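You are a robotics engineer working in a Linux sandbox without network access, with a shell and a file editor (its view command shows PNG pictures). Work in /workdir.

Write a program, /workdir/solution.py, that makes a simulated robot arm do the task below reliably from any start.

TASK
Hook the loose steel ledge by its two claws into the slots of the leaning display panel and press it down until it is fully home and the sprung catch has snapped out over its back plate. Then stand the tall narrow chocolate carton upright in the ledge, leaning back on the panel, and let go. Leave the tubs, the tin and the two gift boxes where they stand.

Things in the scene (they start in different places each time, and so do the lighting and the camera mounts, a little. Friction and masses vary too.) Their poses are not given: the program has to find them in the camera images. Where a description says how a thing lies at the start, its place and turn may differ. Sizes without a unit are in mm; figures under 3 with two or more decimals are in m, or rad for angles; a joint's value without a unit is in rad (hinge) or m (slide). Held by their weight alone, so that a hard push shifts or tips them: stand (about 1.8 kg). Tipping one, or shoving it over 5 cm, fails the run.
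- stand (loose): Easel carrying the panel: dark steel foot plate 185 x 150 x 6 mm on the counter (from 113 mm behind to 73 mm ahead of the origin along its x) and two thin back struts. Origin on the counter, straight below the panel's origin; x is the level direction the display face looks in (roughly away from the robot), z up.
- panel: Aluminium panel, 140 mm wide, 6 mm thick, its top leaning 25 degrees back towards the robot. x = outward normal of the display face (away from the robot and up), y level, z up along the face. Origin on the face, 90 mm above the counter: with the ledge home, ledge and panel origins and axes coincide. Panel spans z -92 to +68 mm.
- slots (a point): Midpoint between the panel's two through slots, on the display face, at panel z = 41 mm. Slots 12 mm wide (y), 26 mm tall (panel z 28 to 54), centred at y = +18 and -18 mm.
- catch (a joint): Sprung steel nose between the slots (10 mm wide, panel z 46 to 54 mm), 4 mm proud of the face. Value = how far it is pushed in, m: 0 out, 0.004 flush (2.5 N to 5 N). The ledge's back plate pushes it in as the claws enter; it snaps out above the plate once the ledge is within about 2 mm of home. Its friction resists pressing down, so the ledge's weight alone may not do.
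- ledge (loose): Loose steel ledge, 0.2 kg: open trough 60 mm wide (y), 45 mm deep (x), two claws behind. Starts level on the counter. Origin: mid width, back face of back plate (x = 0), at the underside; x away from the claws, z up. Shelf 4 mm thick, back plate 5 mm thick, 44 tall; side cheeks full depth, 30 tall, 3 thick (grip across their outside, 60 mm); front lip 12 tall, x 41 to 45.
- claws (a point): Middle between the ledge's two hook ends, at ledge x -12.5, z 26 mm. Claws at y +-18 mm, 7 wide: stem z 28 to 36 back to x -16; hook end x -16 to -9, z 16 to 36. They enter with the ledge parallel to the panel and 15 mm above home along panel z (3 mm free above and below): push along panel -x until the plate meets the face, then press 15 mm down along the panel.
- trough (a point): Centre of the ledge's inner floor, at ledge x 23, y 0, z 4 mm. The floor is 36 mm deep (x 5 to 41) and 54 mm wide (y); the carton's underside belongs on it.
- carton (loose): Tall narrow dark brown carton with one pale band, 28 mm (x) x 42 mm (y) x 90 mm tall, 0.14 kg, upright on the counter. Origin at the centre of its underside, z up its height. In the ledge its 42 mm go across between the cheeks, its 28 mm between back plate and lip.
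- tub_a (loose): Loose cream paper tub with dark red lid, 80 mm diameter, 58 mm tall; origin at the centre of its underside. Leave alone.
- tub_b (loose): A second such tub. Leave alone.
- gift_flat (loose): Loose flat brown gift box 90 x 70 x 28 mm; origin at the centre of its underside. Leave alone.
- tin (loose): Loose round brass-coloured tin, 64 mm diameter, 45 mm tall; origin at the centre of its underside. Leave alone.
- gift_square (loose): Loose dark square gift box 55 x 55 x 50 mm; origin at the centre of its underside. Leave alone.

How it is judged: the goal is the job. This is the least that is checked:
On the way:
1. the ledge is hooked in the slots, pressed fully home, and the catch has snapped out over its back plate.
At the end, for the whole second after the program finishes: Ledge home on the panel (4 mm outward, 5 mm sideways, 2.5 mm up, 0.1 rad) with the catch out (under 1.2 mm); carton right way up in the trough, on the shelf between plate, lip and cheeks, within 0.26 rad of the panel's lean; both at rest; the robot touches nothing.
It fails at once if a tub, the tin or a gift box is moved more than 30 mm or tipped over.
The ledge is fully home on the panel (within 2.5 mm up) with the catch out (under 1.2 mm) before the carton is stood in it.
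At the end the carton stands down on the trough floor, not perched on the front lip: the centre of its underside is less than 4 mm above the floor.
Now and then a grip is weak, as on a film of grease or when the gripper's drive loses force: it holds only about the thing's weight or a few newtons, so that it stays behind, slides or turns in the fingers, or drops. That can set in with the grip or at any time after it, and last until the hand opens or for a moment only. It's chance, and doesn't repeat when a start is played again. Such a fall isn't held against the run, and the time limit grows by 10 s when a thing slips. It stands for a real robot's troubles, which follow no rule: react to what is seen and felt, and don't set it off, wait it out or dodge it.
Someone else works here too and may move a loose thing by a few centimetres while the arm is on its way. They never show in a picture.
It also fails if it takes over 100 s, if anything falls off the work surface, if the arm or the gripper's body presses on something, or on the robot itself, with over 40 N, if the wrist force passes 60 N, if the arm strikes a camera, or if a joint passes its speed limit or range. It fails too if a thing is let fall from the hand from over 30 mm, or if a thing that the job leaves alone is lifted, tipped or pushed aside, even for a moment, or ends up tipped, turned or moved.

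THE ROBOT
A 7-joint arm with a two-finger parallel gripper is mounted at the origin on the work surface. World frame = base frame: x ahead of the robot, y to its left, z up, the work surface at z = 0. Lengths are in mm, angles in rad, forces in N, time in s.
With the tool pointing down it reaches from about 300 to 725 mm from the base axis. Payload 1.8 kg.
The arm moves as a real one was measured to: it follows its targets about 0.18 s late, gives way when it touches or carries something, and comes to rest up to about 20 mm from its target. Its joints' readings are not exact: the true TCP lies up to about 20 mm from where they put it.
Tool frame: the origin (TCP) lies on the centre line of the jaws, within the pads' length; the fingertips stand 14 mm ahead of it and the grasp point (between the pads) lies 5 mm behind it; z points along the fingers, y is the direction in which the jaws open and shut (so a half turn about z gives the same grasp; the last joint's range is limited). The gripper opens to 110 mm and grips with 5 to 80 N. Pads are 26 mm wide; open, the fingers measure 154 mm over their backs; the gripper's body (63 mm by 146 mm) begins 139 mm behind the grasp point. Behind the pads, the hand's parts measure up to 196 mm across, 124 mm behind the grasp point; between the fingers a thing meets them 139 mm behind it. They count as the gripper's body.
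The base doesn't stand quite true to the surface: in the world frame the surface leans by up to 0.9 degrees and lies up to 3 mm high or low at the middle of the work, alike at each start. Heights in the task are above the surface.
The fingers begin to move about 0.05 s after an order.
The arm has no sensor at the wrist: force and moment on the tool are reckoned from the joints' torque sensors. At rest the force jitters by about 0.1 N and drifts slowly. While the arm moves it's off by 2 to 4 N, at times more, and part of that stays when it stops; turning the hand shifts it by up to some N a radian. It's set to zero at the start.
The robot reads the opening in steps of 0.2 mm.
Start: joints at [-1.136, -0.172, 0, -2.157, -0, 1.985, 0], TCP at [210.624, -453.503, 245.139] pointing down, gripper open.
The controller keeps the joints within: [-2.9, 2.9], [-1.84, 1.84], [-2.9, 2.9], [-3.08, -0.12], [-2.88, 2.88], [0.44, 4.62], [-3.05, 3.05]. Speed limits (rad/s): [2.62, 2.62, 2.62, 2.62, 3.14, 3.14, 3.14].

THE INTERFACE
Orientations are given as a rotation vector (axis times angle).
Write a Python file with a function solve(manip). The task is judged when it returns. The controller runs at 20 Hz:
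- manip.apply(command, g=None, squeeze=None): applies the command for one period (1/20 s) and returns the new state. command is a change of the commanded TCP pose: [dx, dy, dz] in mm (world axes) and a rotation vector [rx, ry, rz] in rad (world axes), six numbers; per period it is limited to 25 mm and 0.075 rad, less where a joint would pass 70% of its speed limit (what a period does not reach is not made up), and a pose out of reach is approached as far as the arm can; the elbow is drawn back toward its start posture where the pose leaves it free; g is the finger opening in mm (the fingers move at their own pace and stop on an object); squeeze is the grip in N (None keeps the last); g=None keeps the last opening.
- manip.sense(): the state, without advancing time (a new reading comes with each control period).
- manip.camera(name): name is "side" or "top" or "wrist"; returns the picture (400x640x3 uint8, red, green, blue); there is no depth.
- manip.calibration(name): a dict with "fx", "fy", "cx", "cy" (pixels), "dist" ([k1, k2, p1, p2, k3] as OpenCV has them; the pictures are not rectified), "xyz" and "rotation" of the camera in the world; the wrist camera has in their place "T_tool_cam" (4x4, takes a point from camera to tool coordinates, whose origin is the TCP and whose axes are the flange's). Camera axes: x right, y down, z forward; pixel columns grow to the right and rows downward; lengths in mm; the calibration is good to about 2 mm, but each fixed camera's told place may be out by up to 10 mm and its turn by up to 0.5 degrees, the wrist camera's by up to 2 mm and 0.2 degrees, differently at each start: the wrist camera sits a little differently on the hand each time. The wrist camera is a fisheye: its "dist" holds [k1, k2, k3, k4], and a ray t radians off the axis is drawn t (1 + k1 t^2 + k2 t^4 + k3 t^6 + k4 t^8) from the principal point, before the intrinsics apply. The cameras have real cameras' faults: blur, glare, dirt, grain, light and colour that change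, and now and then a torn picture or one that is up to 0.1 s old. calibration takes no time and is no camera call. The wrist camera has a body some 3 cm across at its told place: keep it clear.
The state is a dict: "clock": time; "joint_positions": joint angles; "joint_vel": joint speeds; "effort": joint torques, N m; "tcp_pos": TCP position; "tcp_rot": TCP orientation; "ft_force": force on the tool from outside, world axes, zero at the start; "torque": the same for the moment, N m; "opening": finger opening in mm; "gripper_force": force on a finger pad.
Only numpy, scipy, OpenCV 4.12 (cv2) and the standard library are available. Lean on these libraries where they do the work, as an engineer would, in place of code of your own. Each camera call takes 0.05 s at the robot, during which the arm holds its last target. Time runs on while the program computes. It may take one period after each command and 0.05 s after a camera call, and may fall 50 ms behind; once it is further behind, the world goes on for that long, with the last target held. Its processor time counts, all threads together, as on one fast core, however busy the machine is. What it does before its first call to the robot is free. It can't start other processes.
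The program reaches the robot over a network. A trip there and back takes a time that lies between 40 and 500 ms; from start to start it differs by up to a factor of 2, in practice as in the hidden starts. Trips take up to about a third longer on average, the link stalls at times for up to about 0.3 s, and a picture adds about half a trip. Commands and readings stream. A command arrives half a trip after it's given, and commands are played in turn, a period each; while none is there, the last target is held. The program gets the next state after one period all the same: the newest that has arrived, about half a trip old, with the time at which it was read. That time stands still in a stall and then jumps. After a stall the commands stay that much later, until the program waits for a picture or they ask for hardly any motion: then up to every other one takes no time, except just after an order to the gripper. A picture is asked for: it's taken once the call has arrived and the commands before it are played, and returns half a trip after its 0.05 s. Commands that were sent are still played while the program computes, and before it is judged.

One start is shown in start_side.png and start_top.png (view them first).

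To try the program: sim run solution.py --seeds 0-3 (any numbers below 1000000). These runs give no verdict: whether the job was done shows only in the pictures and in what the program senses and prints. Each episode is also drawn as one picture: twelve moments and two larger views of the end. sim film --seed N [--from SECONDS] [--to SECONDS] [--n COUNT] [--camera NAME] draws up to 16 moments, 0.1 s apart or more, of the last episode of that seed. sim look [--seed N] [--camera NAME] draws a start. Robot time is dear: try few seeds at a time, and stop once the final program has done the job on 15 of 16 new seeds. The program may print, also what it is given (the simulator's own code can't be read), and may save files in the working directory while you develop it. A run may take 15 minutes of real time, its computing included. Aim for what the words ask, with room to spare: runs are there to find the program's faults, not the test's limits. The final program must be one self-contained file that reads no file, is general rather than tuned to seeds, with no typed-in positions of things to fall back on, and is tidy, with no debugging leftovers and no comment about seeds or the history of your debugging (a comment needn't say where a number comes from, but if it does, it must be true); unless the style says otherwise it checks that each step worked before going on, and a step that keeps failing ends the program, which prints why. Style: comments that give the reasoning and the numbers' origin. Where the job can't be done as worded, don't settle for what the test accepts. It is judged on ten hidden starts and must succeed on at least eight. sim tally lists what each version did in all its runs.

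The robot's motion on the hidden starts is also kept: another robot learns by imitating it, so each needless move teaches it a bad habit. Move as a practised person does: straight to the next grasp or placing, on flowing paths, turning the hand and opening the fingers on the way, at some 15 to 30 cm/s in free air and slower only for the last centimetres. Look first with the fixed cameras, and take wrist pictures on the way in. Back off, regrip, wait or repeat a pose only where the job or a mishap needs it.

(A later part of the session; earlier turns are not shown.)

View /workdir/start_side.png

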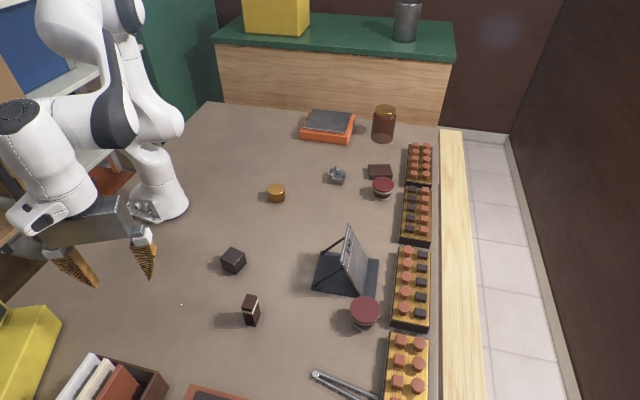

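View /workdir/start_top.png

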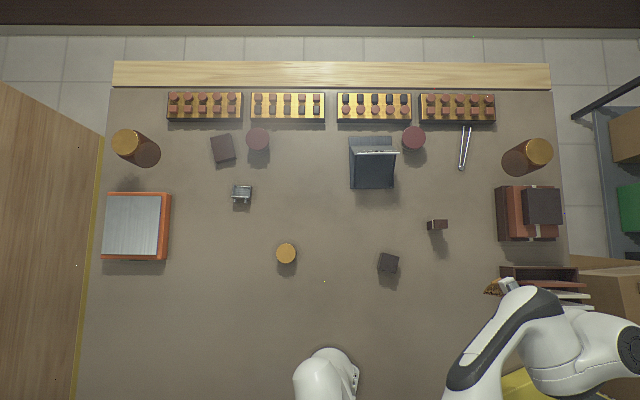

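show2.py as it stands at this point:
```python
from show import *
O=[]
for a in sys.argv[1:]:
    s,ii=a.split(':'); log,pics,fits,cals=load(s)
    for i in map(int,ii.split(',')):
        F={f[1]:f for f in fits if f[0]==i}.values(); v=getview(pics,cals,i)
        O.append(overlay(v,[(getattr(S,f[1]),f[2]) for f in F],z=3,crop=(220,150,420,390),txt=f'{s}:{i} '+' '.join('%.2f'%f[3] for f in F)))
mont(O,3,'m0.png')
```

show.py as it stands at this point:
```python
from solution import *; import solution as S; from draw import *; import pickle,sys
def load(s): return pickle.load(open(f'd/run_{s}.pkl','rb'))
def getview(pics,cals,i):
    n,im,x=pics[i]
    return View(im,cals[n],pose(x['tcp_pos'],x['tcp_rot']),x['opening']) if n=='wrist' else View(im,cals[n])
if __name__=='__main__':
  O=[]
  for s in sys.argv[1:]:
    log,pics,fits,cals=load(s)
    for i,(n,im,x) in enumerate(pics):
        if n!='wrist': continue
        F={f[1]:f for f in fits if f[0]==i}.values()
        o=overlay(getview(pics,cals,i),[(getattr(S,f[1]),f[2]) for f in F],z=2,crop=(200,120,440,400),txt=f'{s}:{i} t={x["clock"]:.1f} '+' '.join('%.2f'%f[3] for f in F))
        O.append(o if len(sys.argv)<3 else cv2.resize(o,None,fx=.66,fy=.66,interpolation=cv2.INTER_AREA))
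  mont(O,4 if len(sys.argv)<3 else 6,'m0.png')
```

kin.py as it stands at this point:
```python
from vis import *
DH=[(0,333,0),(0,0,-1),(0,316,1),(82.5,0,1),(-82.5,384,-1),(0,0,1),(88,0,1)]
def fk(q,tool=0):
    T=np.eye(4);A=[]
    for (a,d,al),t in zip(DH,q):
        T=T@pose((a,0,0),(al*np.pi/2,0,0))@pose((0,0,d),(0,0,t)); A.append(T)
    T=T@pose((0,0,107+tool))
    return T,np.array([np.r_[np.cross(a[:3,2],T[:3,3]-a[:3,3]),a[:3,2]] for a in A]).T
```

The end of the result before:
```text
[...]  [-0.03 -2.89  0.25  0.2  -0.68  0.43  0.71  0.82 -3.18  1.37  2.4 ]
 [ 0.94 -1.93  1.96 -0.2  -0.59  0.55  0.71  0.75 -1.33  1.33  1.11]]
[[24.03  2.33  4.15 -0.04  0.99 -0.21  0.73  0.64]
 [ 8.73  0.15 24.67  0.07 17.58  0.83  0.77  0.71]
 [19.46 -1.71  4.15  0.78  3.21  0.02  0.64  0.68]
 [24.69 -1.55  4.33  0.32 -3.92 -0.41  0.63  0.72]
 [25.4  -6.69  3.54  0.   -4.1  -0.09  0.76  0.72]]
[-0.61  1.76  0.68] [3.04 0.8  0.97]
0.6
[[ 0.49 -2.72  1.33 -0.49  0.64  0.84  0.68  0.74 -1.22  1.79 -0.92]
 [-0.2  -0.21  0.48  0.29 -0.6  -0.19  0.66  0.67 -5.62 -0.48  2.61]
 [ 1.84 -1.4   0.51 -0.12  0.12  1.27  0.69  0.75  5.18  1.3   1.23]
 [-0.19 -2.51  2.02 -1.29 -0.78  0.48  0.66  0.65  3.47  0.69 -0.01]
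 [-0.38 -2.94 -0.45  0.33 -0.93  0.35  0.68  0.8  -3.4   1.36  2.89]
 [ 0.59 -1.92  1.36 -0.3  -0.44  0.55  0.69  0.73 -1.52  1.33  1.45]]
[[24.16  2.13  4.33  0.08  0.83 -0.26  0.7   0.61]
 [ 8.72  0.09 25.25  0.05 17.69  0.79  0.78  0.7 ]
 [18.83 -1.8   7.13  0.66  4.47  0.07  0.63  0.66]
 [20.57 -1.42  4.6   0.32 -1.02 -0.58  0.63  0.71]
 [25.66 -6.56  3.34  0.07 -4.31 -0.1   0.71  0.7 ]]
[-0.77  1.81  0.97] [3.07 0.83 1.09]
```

```bash
cd /workdir; python3 show2.py 2:10,11,12 3:9,10,11; cat > cal.py <<'E'
from show import *; from kin import fk; import glob
np.set_printoptions(precision=2,suppress=True,linewidth=220)
rows=[]
for f in sorted(glob.glob('d/run_*.pkl')):
    s=f[6:-4]; log,pics,fits,cals=load(s)
    Q=np.array([l['st']['joint_positions'] for l in log]); t=np.array([l['st']['clock'] for l in log])
    sg=np.zeros_like(Q)
    for i in range(1,len(Q)): sg[i]=np.clip(sg[i-1]+(Q[i]-Q[i-1])/.003,-1,1)
    for i,name,T,q,*_ in fits:
        x=pics[i][2]
        if q<.6 or (name!='STAND' and (x['gripper_force']>1 or T[2,3]>40)): continue
        k=np.searchsorted(t,x['clock'])-1; qq=x['joint_positions']
        c=carry(T,getattr(S,name).centre); Tt,J=fk(qq,227.2); J[:3]+=np.cross(J[3:].T,c-Tt[:3,3]).T
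        rows.append(dict(run=s,obj=(s,name),name=name,c=c,T=T,J=J,q=qq,sg=np.clip(sg[k]+(qq-Q[k])/.003,-1,1),eff=x['effort'],v=x['joint_vel'],t=x['clock']))
def fit(use):
    objs=sorted({r['obj'] for r in rows}); runs=sorted({r['run'] for r in rows}); A=[];B=[]
    n0=7*len(use); n=n0+6*len(objs)+7*len(runs)+3
    for r in rows:
        a=np.zeros((6,n)); J=r['J']/1000
        F={'off':1,'back':r['sg'],'eff':r['eff']/30,'sin':np.sin(r['q']),'cos':np.cos(r['q']),'vel':r['v']*10}
        for j,u in enumerate(use): a[:,7*j:7*j+7]=-J*F[u]
        o=n0+6*objs.index(r['obj']); a[:,o:o+6]=np.diag([1,1,1,0,0,1e-3]); a[2,o+2]=0
        k=n0+6*len(objs)+7*runs.index(r['run']); a[:,k:k+7]=-J
        a[2,-3:]=[1,(r['c'][0]-500)/1000,r['c'][1]/1000]; a[3,-1]=1e-3; a[4,-2]=-1e-3
        T=r['T']; b=np.r_[r['c']-[0,0,getattr(S,r['name']).centre[2]],-T[1,2],T[0,2],heading(T)]
        r0=[x for x in rows if x['obj']==r['obj']][0]; b[:2]-=r0['c'][:2]; b[5]=(b[5]-heading(r0['T'])+np.pi/2)%np.pi-np.pi/2
        w=np.array([1/1.,1/.6,1/2.,1/.008,1/.012,1/.006]); A.append(a*w[:,None]); B.append(b*w)
    pr=np.r_[[1/30]*n0,[1e-4]*(6*len(objs)),[1/3]*(7*len(runs)),1/3,1/15,1/15]
    A=np.vstack(A);B=np.concatenate(B); x=np.linalg.lstsq(np.vstack([A,np.diag(pr)]),np.r_[B,0*pr],rcond=None)[0]
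    sd=np.sqrt(np.diag(inv(A.T@A+np.diag(pr**2))))
    print(use,'rms',((A@x-B).reshape(-1,6)/w*[1,1,1,1e3,1e3,1e3]).std(0),x[-3:])
    for j,u in enumerate(use): print('   ',u,x[7*j:7*j+7],sd[7*j:7*j+7])
    return x
print(len(rows))
for u in [],['off'],['back'],['off','back'],['off','eff'],['off','vel'],['off','back','eff','vel'],['off','sin','cos']: fit(u)
E
python3 cal.py
```

View /workdir/m0.png

```text
61
[] rms [ 1.19  1.33  1.98  7.05 11.16  3.45] [ 4.69 10.51  0.2 ]
['off'] rms [ 1.07  0.92  2.17  7.54 10.75  3.32] [ 2.03 -2.28  5.03]
    off [ 22.14  26.63  10.89  23.84  17.47 -21.     0.25] [25.8   3.24  3.95  4.57  1.92  2.91  3.84]
['back'] rms [ 1.09  1.12  1.94  7.92 11.78  3.69] [5.35 9.47 0.63]
    back [ 0.83 -0.75  0.35 -1.93 -4.53 -3.57 -1.33] [0.62 0.42 0.65 0.35 0.71 0.46 1.21]
['off', 'back'] rms [ 0.91  0.82  2.    7.65 11.14  3.38] [ 4.65 -1.95  4.89]
    off [  8.04  17.99   6.37  19.26  17.99 -23.17   0.05] [26.19  3.86  4.11  4.71  2.03  3.05  4.09]
    back [ 0.73 -0.84  0.06 -1.34 -2.96 -3.29 -1.4 ] [0.65 0.44 0.66 0.36 0.74 0.48 1.24]
['off', 'eff'] rms [0.93 0.76 2.   7.91 9.8  3.57] [-0.03 -4.03  5.15]
    off [ 19.16  41.51   7.36  35.78  18.37 -10.92   3.23] [26.31  6.31  4.08  6.28  2.09  3.3   3.98]
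    eff [ -3.7    6.71  -4.33 -10.62 -65.53 -62.22   4.32] [ 6.54  2.36  7.28  4.53 18.82 11.81 28.16]
['off', 'vel'] rms [ 0.87  0.44  1.73  6.16 11.3   2.95] [6.11 0.92 4.06]
    off [ 19.44   2.62   3.72   4.07  16.9  -20.97   1.17] [26.04  4.2   4.08  5.02  2.    3.    4.  ]
    vel [-11.09 -24.41 -11.99 -11.31  -5.   -15.78 -14.12] [1.28 5.74 1.04 1.77 6.71 4.25 4.34]
['off', 'back', 'eff', 'vel'] rms [ 0.71  0.41  1.73  6.35 10.97  2.96] [ 5.31 -0.01  4.23]
    off [ 20.11   5.63   3.11   3.69  17.72 -14.64   2.35] [26.66  8.69  4.43  7.95  2.31  3.86  4.25]
    back [ 0.39 -0.25  0.25 -0.96 -0.33 -0.42  0.3 ] [0.73 0.63 0.68 0.43 0.95 0.77 1.43]
    eff [ -1.41   0.84  -9.32   0.6  -30.61 -42.48   0.51] [10.15  2.87  8.62  5.53 22.82 19.96 28.93]
    vel [-10.61 -20.03 -11.17  -8.81  -0.2  -10.06 -15.62] [1.37 7.94 1.18 2.34 7.55 5.48 4.89]
['off', 'sin', 'cos'] rms [0.99 0.78 2.   6.35 8.96 3.5 ] [ 4.47 -2.87  4.59]
    off [-11.76   2.62  51.94   9.49  14.74  29.57  -4.55] [26.64 15.81 13.65 12.87 18.61 12.67  9.17]
    sin [ -3.62  13.86   3.04  -6.83  -9.41 -25.46  -6.53] [ 9.33  5.29  8.81 10.65  9.29  8.76  6.9 ]
    cos [ 14.15   7.8  -44.56   6.47   0.65  50.67  10.91] [10.53 15.46 12.6   7.73 18.84 10.53  9.9 ]
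```

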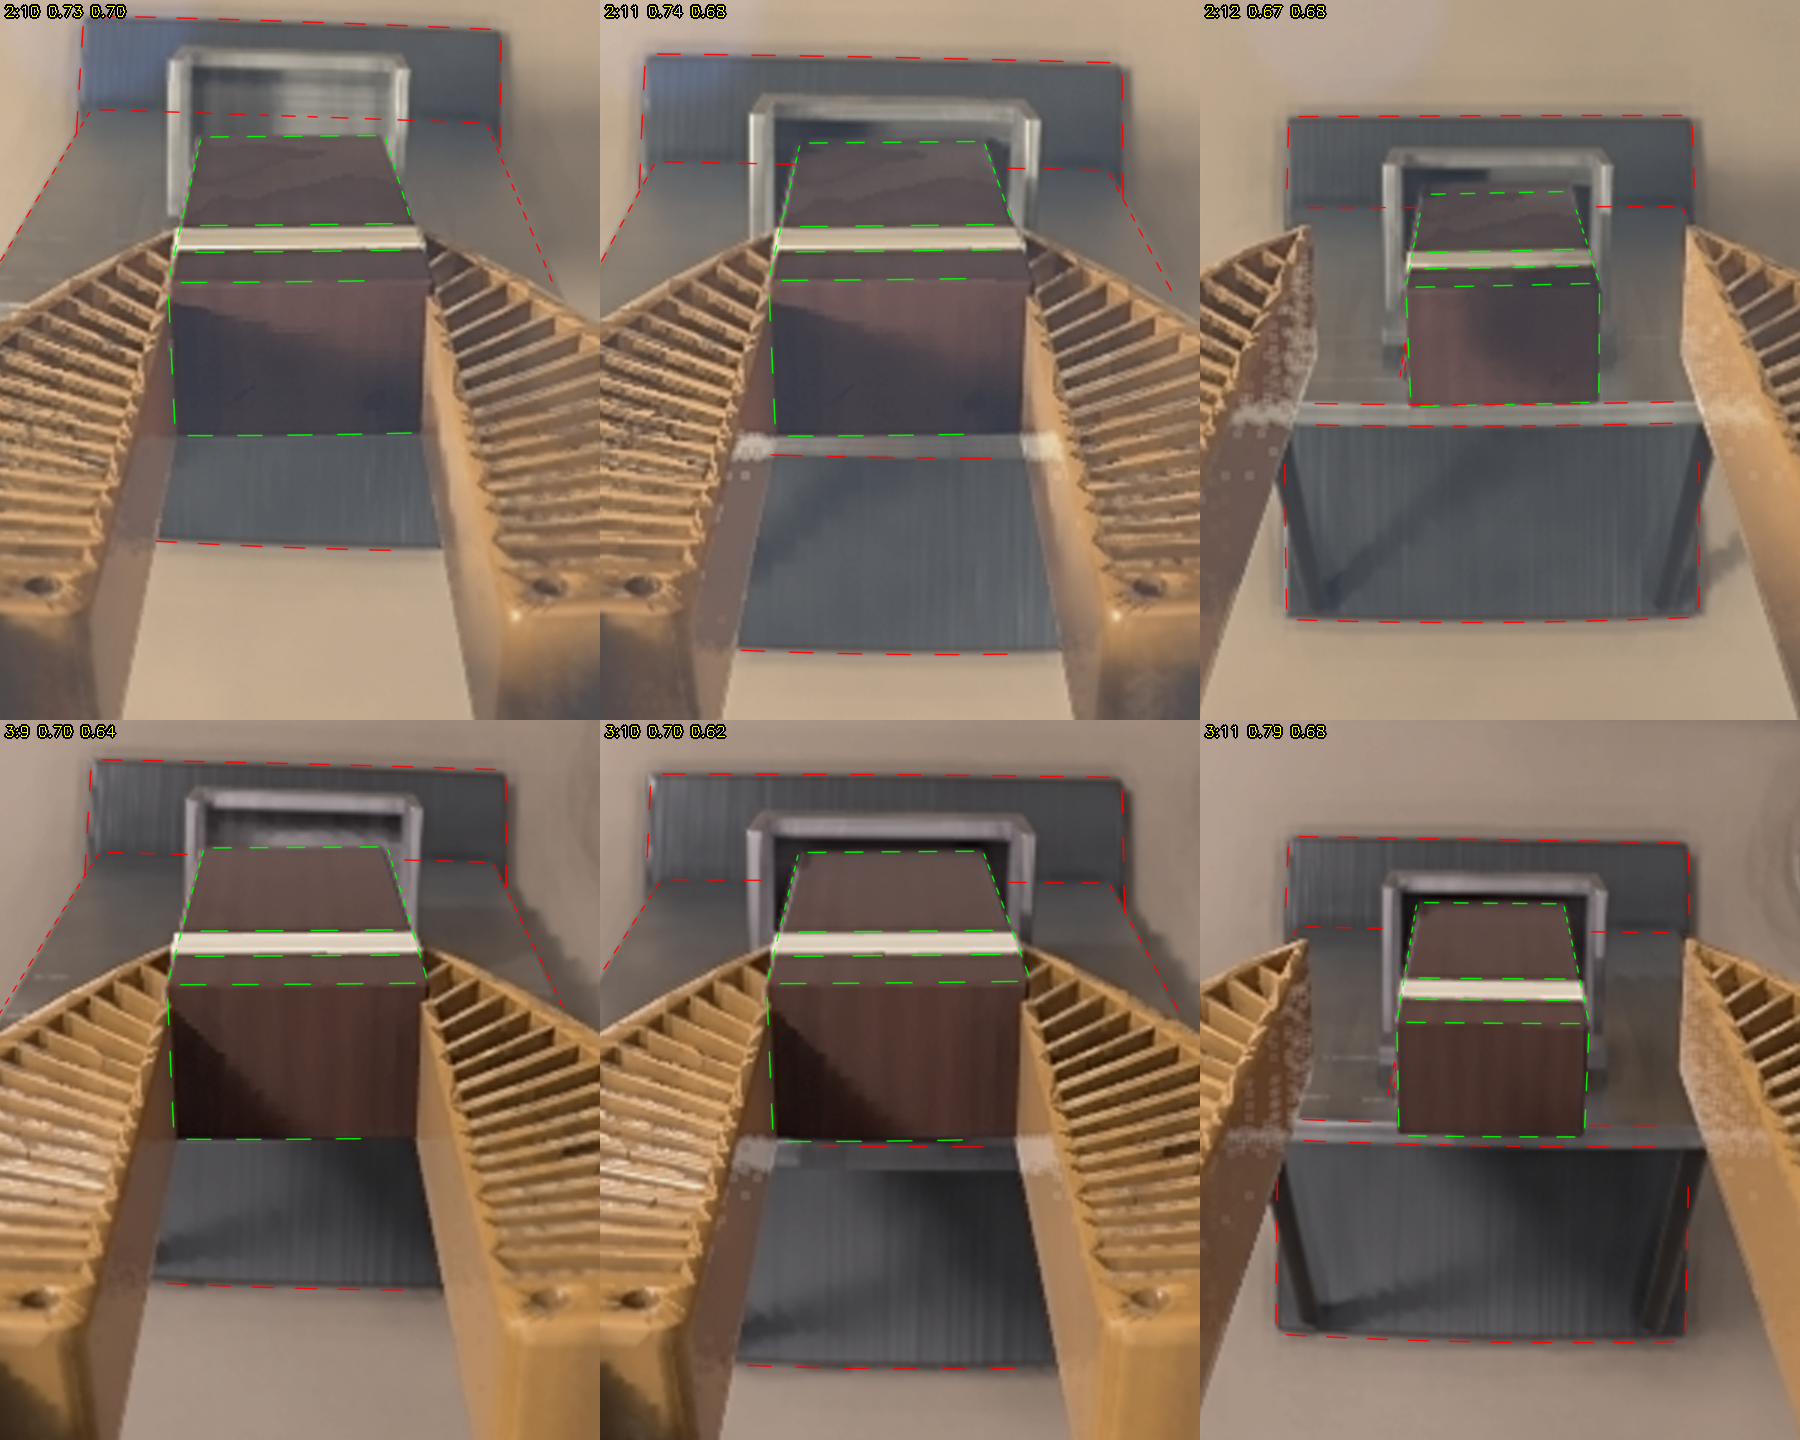

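```bash
cd /workdir; cat > cal2.py <<'E'
exec(open('cal.py').read().split('print(len(rows))')[0].replace("rows.append(dict(","rows.append(dict(x=x,b=[l['st'] for l in log if l['st']['clock']<x['clock']][-1],Tt=Tt,"))
print(np.array([r['x']['clock']-r['b']['clock'] for r in rows]))
for r in rows: r['T0']=r['T']
def setq(f):
    for r in rows:
        T=fk(f(r),227.2)[0]@inv(r['Tt'])@r['T0']; r['T']=T; r['c']=carry(T,getattr(S,r['name']).centre)
def lin(r,d):
    u=min(1,d/(r['x']['clock']-r['b']['clock'])); return r['q']*(1-u)+u*r['b']['joint_positions']
def herm(r,d):
    from scipy.interpolate import CubicHermiteSpline as H
    return H([r['b']['clock'],r['x']['clock']],[r['b']['joint_positions'],r['q']],[r['b']['joint_vel'],r['v']])(max(r['b']['clock'],r['x']['clock']-d))
for d in .05,.08,.11,.15,.2:
    for n,f in ('vel',lambda r:r['q']-d*r['v']),('lin',lambda r:lin(r,d)),('herm',lambda r:herm(r,d)):
        print(d,n,end=' '); setq(f); fit([])
setq(lambda r:herm(r,.11)); fit(['off']); fit(['off','back']); 
for r in rows:
    if r['name']=='STAND': print(r['run'],'%.1f'%r['t'],r['c'],r['v'][[0,2,4]],(r['x']['tcp_pos']-r['b']['tcp_pos']))
E
python3 cal2.py
```

```text
[0.26 0.25 0.27 0.26 0.31 0.32 0.2  0.18 0.18 0.18 0.17 0.24 0.21 0.19 0.27 0.23 0.24 0.32 0.32 0.22 0.21 0.33 0.37 0.22 0.18 0.36 0.26 0.26 0.28 0.31 0.3  0.26 0.25 0.24 0.28 0.24 0.28 0.26 0.37 0.23 0.21 0.27 0.27
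 0.22 0.2  0.2  0.2  0.29 0.2  0.33 0.22 0.26 0.19 0.24 0.38 0.22 0.21 0.27 0.22 0.35 0.42]
0.05 vel [] rms [ 1.05  1.03  1.85  6.96 11.4   3.19] [ 4.99 10.73  0.3 ]
0.05 lin [] rms [ 1.06  1.05  2.01  7.   11.24  3.02] [ 4.98 10.38  0.22]
0.05 herm [] rms [ 1.05  0.98  1.85  6.95 11.39  3.13] [ 5.04 10.8   0.22]
0.08 vel [] rms [ 1.01  0.89  1.8   6.93 11.57  3.11] [ 5.17 10.87  0.36]
0.08 lin [] rms [ 1.    0.92  2.09  7.   11.31  3.44] [ 5.16 10.3   0.23]
0.08 herm [] rms [ 0.99  0.8   1.81  6.91 11.53  3.02] [ 5.28 10.97  0.18]
0.11 vel [] rms [ 0.99  0.81  1.78  6.91 11.76  3.09] [ 5.35 11.02  0.41]
0.11 lin [] rms [ 0.97  0.84  2.21  7.02 11.41  4.22] [ 5.34 10.23  0.25]
0.11 herm [] rms [ 0.95  0.72  1.82  6.9  11.68  3.1 ] [ 5.51 11.09  0.11]
0.15 vel [] rms [ 1.01  0.82  1.8   6.93 12.04  3.16] [ 5.6  11.22  0.49]
0.15 lin [] rms [ 0.98  0.84  2.43  7.07 11.58  5.55] [ 5.57 10.13  0.27]
0.15 herm [] rms [ 0.94  0.79  1.93  6.93 11.87  3.83] [ 5.77 11.05  0.  ]
0.2 vel [] rms [ 1.11  0.99  1.88  6.99 12.43  3.39] [ 5.91 11.49  0.59]
0.2 lin [] rms [ 1.04  0.98  2.75  7.19 11.84  7.39] [ 5.83 10.01  0.26]
0.2 herm [] rms [ 0.98  1.    2.39  7.07 12.07  6.06] [ 5.94 10.56 -0.08]
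['off'] rms [ 0.82  0.36  1.87  6.08 11.44  3.05] [5.57 2.04 3.81]
    off [ 18.89   1.95   4.07   1.53  16.54 -17.93   2.33] [25.8   3.24  3.95  4.57  1.92  2.91  3.84]
['off', 'back'] rms [ 0.74  0.35  1.83  6.14 11.5   3.11] [6.45 1.69 3.81]
    off [ 12.74  -0.35   2.33   0.62  16.82 -19.12   1.89] [26.19  3.86  4.12  4.71  2.03  3.05  4.09]
    back [ 0.29 -0.66  0.01 -0.36 -0.67 -1.28  0.12] [0.65 0.44 0.66 0.36 0.74 0.48 1.24]
0 9.0 [534.38  54.54 131.35] [ 0.05 -0.07 -0.02] [ 0.72 -0.26  0.55]
0 10.5 [532.67  55.89 126.21] [ 0.06 -0.05 -0.01] [0.31 0.99 0.35]
0 15.5 [531.37  57.97 125.55] [ 0.01 -0.01 -0.  ] [-0.32  0.38 -1.84]
1 8.8 [682.08 -53.07 129.72] [ 0.05 -0.07  0.02] [ 0.46 -1.32 -1.8 ]
1 11.3 [681.45 -52.81 128.28] [ 0.04 -0.03  0.01] [-1.23  2.56 -1.58]
1 15.2 [680.62 -51.12 127.95] [ 0. -0. -0.] [ 0.    0.   -0.02]
1 24.2 [680.96 -55.85 128.1 ] [-0.05  0.08  0.  ] [ 0.97  3.16 -1.2 ]
1 27.0 [681.11 -53.7  126.52] [-0.02  0.02 -0.  ] [ 0.04 -0.09  0.02]
1 28.6 [681.82 -56.01 125.03] [-0.  0. -0.] [-1.98  0.29  7.18]
2 9.8 [598.77  19.96 127.36] [-0.   -0.02 -0.  ] [ 0.61 -7.01  1.33]
2 11.9 [597.28  24.29 126.31] [ 0.01 -0.02  0.  ] [ 0.76 -2.22  2.48]
2 12.8 [597.21  24.8  124.9 ] [ 0.01 -0.02  0.  ] [ 0.2  -0.87  1.5 ]
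2 17.0 [596.3   26.31 125.33] [ 0. -0. -0.] [ 0.06 -0.05 -0.19]
2 25.1 [599.2   22.44 125.28] [-0.03  0.05  0.  ] [ 0.05  2.16 -0.64]
2 28.0 [598.27  25.22 124.92] [-0.01  0.01 -0.  ] [ 0.05 -0.04  0.06]
2 29.7 [599.51  23.   123.96] [0.   0.01 0.  ] [-2.66 -0.27  9.26]
3 10.2 [ 672.01 -135.43  128.09] [ 0.01 -0.    0.  ] [1.06 1.92 3.32]
3 12.7 [ 671.73 -134.02  130.14] [0. 0. 0.] [-3.88  0.91 -0.27]
3 16.8 [ 671.35 -132.63  130.29] [ 0. -0. -0.] [ 0.15  0.02 -0.33]
3 26.3 [ 674.46 -135.58  127.68] [-0.05  0.07 -0.  ] [ 1.82  3.46 -1.3 ]
3 29.7 [ 675.59 -133.62  126.15] [-0.02  0.03 -0.  ] [0.61 0.49 0.25]
3 31.4 [ 671.93 -135.53  126.8 ] [-0.    0.01 -0.  ] [-2.09  1.98  5.1 ]
4 9.3 [634.66  55.38 128.28] [ 0.06 -0.08 -0.  ] [-0.28  0.33  0.46]
4 10.9 [633.26  56.9  126.21] [ 0.05 -0.05  0.  ] [0.36 1.03 0.2 ]
4 15.3 [632.25  58.87 125.66] [ 0.02 -0.02 -0.  ] [ 0.07 -0.01 -1.96]
4 23.4 [636.49  55.2  125.54] [-0.01  0.03 -0.  ] [ 0.52  3.57 -1.05]
4 26.4 [635.85  56.81 125.66] [0. 0. 0.] [-0.   -0.   -0.01]
4 28.0 [636.24  55.45 126.01] [-0.    0.01  0.  ] [-1.46  0.51  4.18]
5 11.3 [652.45  24.94 129.18] [-0.04  0.03  0.  ] [5.25 0.12 6.81]
5 13.5 [651.74  27.21 128.35] [-0.02  0.01 -0.01] [-2.63 -1.33 -0.14]
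5 18.0 [650.55  28.7  126.82] [ 0. -0. -0.] [ 0.05  0.   -0.13]
5 29.3 [654.78  24.83 125.68] [ 0.1  -0.12 -0.01] [ 1.34 -8.61 -0.02]
5 32.2 [655.49  26.4  124.96] [ 0.05 -0.05 -0.  ] [1.01 0.45 0.35]
5 33.9 [653.27  25.95 124.78] [ 0.02 -0.03  0.  ] [-1.58 -0.39  5.26]
6 12.4 [517.13 -87.58 127.28] [-0.01  0.01 -0.  ] [ 0.5  -1.01  1.72]
6 14.9 [516.8  -85.69 127.07] [0. 0. 0.] [ 0.55 -1.19  2.25]
```

```bash
cd /workdir; cat > cal3.py <<'E'
exec(open('cal2.py').read().split('for d in .05')[0])
off=np.array([0,2,4,1.5,16.5,-18,2])/1000
setq(lambda r:herm(r,.11)+off)
for r in sorted(rows,key=lambda r:r['obj']):
    T=r['T']; print(r['run'],r['name'],'%.1f'%r['t'],r['c']-[0,0,getattr(S,r['name']).centre[2]],np.degrees([T[2,0],T[2,1],heading(T)]),r['q'])
E
python3 cal3.py
```

```text
[0.26 0.25 0.27 0.26 0.31 0.32 0.2  0.18 0.18 0.18 0.17 0.24 0.21 0.19 0.27 0.23 0.24 0.32 0.32 0.22 0.21 0.33 0.37 0.22 0.18 0.36 0.26 0.26 0.28 0.31 0.3  0.26 0.25 0.24 0.28 0.24 0.28 0.26 0.37 0.23 0.21 0.27 0.27
 0.22 0.2  0.2  0.2  0.29 0.2  0.33 0.22 0.26 0.19 0.24 0.38 0.22 0.21 0.27 0.22 0.35 0.42]
0 CARTON 18.2 [554.65 306.24   3.04] [  0.03  -1.31 -77.25] [ 0.31  0.28  0.2  -1.74 -0.07  2.03  1.86]
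0 CARTON 19.7 [555.24 306.43   3.31] [  0.09   0.15 -77.52] [ 0.39  0.37  0.12 -1.76 -0.07  2.1   1.86]
0 LEDGE 3.5 [ 484.7  -252.49    6.25] [ -1.46   0.45 -48.81] [-0.72  0.09  0.25 -2.17 -0.01  2.25  0.32]
0 STAND 9.0 [528.17  57.86  11.22] [ -0.06   0.74 -17.39] [-0.2  -0.14  0.32 -2.37 -0.22  2.59  0.55]
0 STAND 10.5 [527.33  57.86   6.12] [  0.69   0.64 -17.13] [-0.13 -0.09  0.24 -2.43 -0.3   2.67  0.63]
0 STAND 15.5 [526.94  57.94   5.18] [  0.65   0.67 -17.22] [-0.01 -0.1   0.14 -2.54 -0.43  2.79  0.77]
1 CARTON 18.6 [522.76 362.78   4.06] [ 0.51 -0.35 74.23] [ 0.39  0.29  0.28 -1.75 -0.07  2.03 -0.65]
1 CARTON 19.9 [522.61 363.86   4.64] [ 0.55 -0.72 74.28] [ 0.45  0.35  0.16 -1.8  -0.07  2.16 -0.65]
1 LEDGE 3.2 [ 603.81 -337.49    6.69] [ -0.93  -0.4  -87.09] [-0.65  0.44  0.18 -1.68 -0.08  2.12  1.11]
1 LEDGE 4.6 [ 603.45 -338.31    5.99] [ -0.26  -0.45 -87.13] [-0.61  0.58  0.11 -1.55 -0.08  2.13  1.05]
1 STAND 8.8 [676.3  -45.87   8.88] [ 0.21  0.01 15.23] [-0.33  0.23  0.29 -1.95  0.09  2.56 -0.39]
1 STAND 11.3 [676.92 -46.41   7.73] [ 0.84  0.26 14.69] [-0.25  0.28  0.17 -2.01  0.16  2.69 -0.49]
1 STAND 15.2 [676.65 -45.57   6.84] [ 0.55  0.26 15.05] [-0.21  0.25  0.13 -2.14  0.25  2.84 -0.57]
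1 STAND 24.2 [675.88 -47.04   7.36] [ 0.99  0.31 14.34] [ 0.09  0.05 -0.22 -2.09  0.28  2.5  -0.61]
1 STAND 27.0 [676.75 -46.49   5.66] [ 0.95  0.42 14.49] [-0.04  0.16 -0.06 -2.12  0.31  2.66 -0.61]
1 STAND 28.6 [676.59 -47.07   4.14] [ 0.67  0.38 14.79] [-0.08  0.04 -0.04 -2.1   0.28  2.56 -0.59]
2 CARTON 19.8 [513.62 254.81   5.63] [0.37 0.4  5.47] [ 0.29  0.11  0.17 -1.98 -0.02  2.1   0.43]
2 CARTON 21.1 [513.38 255.     4.5 ] [0.74 0.05 5.48] [ 0.33  0.17  0.12 -2.05 -0.02  2.22  0.36]
2 LEDGE 4.1 [ 597.96 -288.03    4.83] [ 0.67  0.59 94.16] [-0.64  0.39  0.23 -1.76 -0.09  2.14 -1.93]
2 LEDGE 5.6 [ 597.75 -287.17    4.31] [ 0.3   0.59 94.1 ] [-0.58  0.51  0.14 -1.67 -0.09  2.18 -2.05]
2 STAND 9.8 [592.76  24.34   7.07] [  0.     0.27 -14.52] [-0.09  0.05  0.14 -2.19 -0.16  2.64  0.34]
2 STAND 11.9 [592.59  26.19   5.67] [  0.32  -0.7  -14.49] [-0.04  0.04  0.07 -2.35 -0.29  2.81  0.49]
2 STAND 12.8 [592.51  26.2    4.15] [  0.54   0.05 -14.53] [-0.02  0.03  0.07 -2.37 -0.33  2.82  0.54]
2 STAND 17.0 [592.5   26.18   4.38] [  0.45   0.32 -14.55] [-0.    0.03  0.02 -2.47 -0.42  2.96  0.63]
2 STAND 25.1 [592.4   25.59   3.77] [  0.6    0.22 -14.69] [ 0.19 -0.21 -0.11 -2.39 -0.24  2.56  0.46]
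2 STAND 28.0 [592.75  26.8    3.83] [  0.79   0.1  -14.54] [ 0.09 -0.06 -0.02 -2.39 -0.33  2.7   0.56]
2 STAND 29.7 [592.62  26.     2.47] [  0.6    0.09 -14.32] [ 0.08 -0.2   0.01 -2.37 -0.29  2.58  0.55]
3 CARTON 20.2 [532.83 279.5   10.98] [ -0.27  -1.4  -90.98] [ 0.19  0.16  0.3  -1.93 -0.04  2.09 -1.05]
3 CARTON 21.7 [533.27 279.55   7.98] [  0.14  -1.27 -91.77] [ 0.29  0.26  0.19 -1.9  -0.05  2.15 -1.05]
3 LEDGE 3.7 [ 606.24 -290.84    5.17] [-0.27  1.26 47.78] [-0.66  0.53  0.23 -1.55 -0.12  2.07 -1.18]
3 LEDGE 5.1 [ 606.89 -291.13    5.99] [-1.25  0.7  47.98] [-0.59  0.54  0.15 -1.62 -0.12  2.14 -1.23]
3 STAND 10.2 [ 667.75 -126.89    7.85] [0.26 0.15 2.43] [-0.3   0.28  0.1  -1.87  0.17  2.53 -0.42]
3 STAND 12.7 [ 668.16 -126.97    9.67] [ 0.07 -0.4   2.44] [-0.29  0.29  0.09 -1.99  0.19  2.65 -0.42]
3 STAND 16.8 [ 668.14 -126.61    9.37] [ 0.09 -0.14  2.18] [-0.29  0.26  0.08 -2.11  0.23  2.78 -0.46]
3 STAND 26.3 [ 670.17 -126.81    6.6 ] [-0.32  0.01  2.92] [-0.04  0.04 -0.2  -2.1   0.21  2.54 -0.47]
3 STAND 29.7 [ 671.76 -126.29    5.12] [-0.95  0.02  2.79] [-0.17  0.16 -0.05 -2.09  0.21  2.65 -0.45]
3 STAND 31.4 [ 667.34 -126.37    5.71] [0.24 0.07 2.48] [-0.19  0.04 -0.04 -2.07  0.19  2.54 -0.43]
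4 CARTON 18.1 [500.96 258.51   3.  ] [ 0.12  1.29 56.81] [ 0.35  0.04  0.13 -2.08  0.01  2.13 -0.4 ]
4 CARTON 19.5 [501.74 257.88   2.52] [-0.29  0.42 56.52] [ 0.37  0.15  0.09 -2.08  0.01  2.22 -0.53]
4 LEDGE 3.7 [ 598.94 -253.97    4.4 ] [  -0.19   -1.31 -126.56] [-0.6   0.34  0.22 -1.82 -0.08  2.15  1.79]
4 LEDGE 5.3 [ 598.66 -253.72    3.45] [  -0.05   -0.84 -126.65] [-0.52  0.48  0.12 -1.72 -0.08  2.19  1.82]
4 STAND 9.3 [628.52  58.39   7.82] [  0.26   0.46 -14.75] [-0.1   0.13  0.23 -2.09 -0.38  2.56  0.68]
4 STAND 10.9 [628.39  58.33   5.73] [  0.65   0.37 -14.56] [ 0.    0.16  0.1  -2.18 -0.46  2.71  0.7 ]
4 STAND 15.3 [628.42  58.52   5.04] [  0.58   0.37 -14.57] [ 0.14  0.14 -0.04 -2.28 -0.58  2.83  0.84]
4 STAND 23.4 [629.62  58.06   3.78] [  0.13   0.38 -14.55] [ 0.18 -0.1  -0.04 -2.29 -0.24  2.58  0.52]
4 STAND 26.4 [630.08  58.8    4.41] [ -0.04   0.28 -14.57] [ 0.14  0.04 -0.02 -2.26 -0.29  2.66  0.59]
4 STAND 28.0 [629.09  58.7    4.44] [  0.28   0.33 -14.6 ] [ 0.14 -0.08 -0.01 -2.23 -0.28  2.55  0.59]
5 CARTON 21.2 [ 382.22 -308.62    0.85] [ 0.16  0.47 81.35] [-0.38 -0.18 -0.29 -2.3  -0.08  2.12  0.92]
5 CARTON 24.4 [ 386.4  -309.32    0.82] [-0.18 -0.34 80.83] [-0.46 -0.04 -0.21 -2.33 -0.05  2.27 -2.05]
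5 LEDGE 5.3 [515.63 274.59   6.65] [ 0.37  1.4  71.71] [ 0.12  0.18  0.37 -2.07 -0.07  2.24 -0.63]
5 LEDGE 6.6 [514.89 275.33   7.39] [ 0.26  1.01 71.83] [ 0.23  0.28  0.25 -2.04 -0.08  2.31 -0.73]
5 STAND 11.3 [646.3   30.01   8.45] [-0.27 -0.61 -7.38] [ 0.17  0.15 -0.12 -2.05 -0.08  2.6   0.24]
5 STAND 13.5 [646.59  30.76   7.54] [ 0.34  0.42 -7.9 ] [ 0.13  0.19 -0.09 -2.13 -0.12  2.74  0.24]
5 STAND 18.0 [646.14  30.64   5.5 ] [ 0.5   0.5  -7.87] [ 0.1   0.17 -0.07 -2.27 -0.14  2.91  0.28]
5 STAND 29.3 [648.35  29.66   3.86] [-0.19  0.3  -7.53] [-0.31 -0.07  0.36 -2.27 -0.03  2.64  0.18]
5 STAND 32.2 [650.02  29.36   3.55] [-0.86  0.2  -7.47] [-0.1   0.07  0.14 -2.24 -0.18  2.74  0.29]
5 STAND 33.9 [646.5   30.43   3.12] [ 0.35  0.26 -7.71] [-0.04 -0.05  0.1  -2.22 -0.15  2.62  0.29]
6 LEDGE 5.7 [519.48 402.81  10.11] [   0.22   -0.57 -159.35] [ 0.41  0.38  0.27 -1.78 -0.11  2.15 -2.79]
6 LEDGE 7.1 [519.59 402.63  10.36] [  -0.83   -0.29 -159.5 ] [ 0.48  0.48  0.19 -1.72 -0.11  2.2  -2.8 ]
6 STAND 12.4 [512.12 -81.5    6.91] [ 0.51  0.3  -4.63] [-0.07 -0.22 -0.09 -2.49  0.09  2.69 -0.19]
6 STAND 14.9 [512.55 -81.64   6.29] [ 0.85  0.38 -4.58] [-0.08 -0.17 -0.09 -2.62  0.09  2.89 -0.19]
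```

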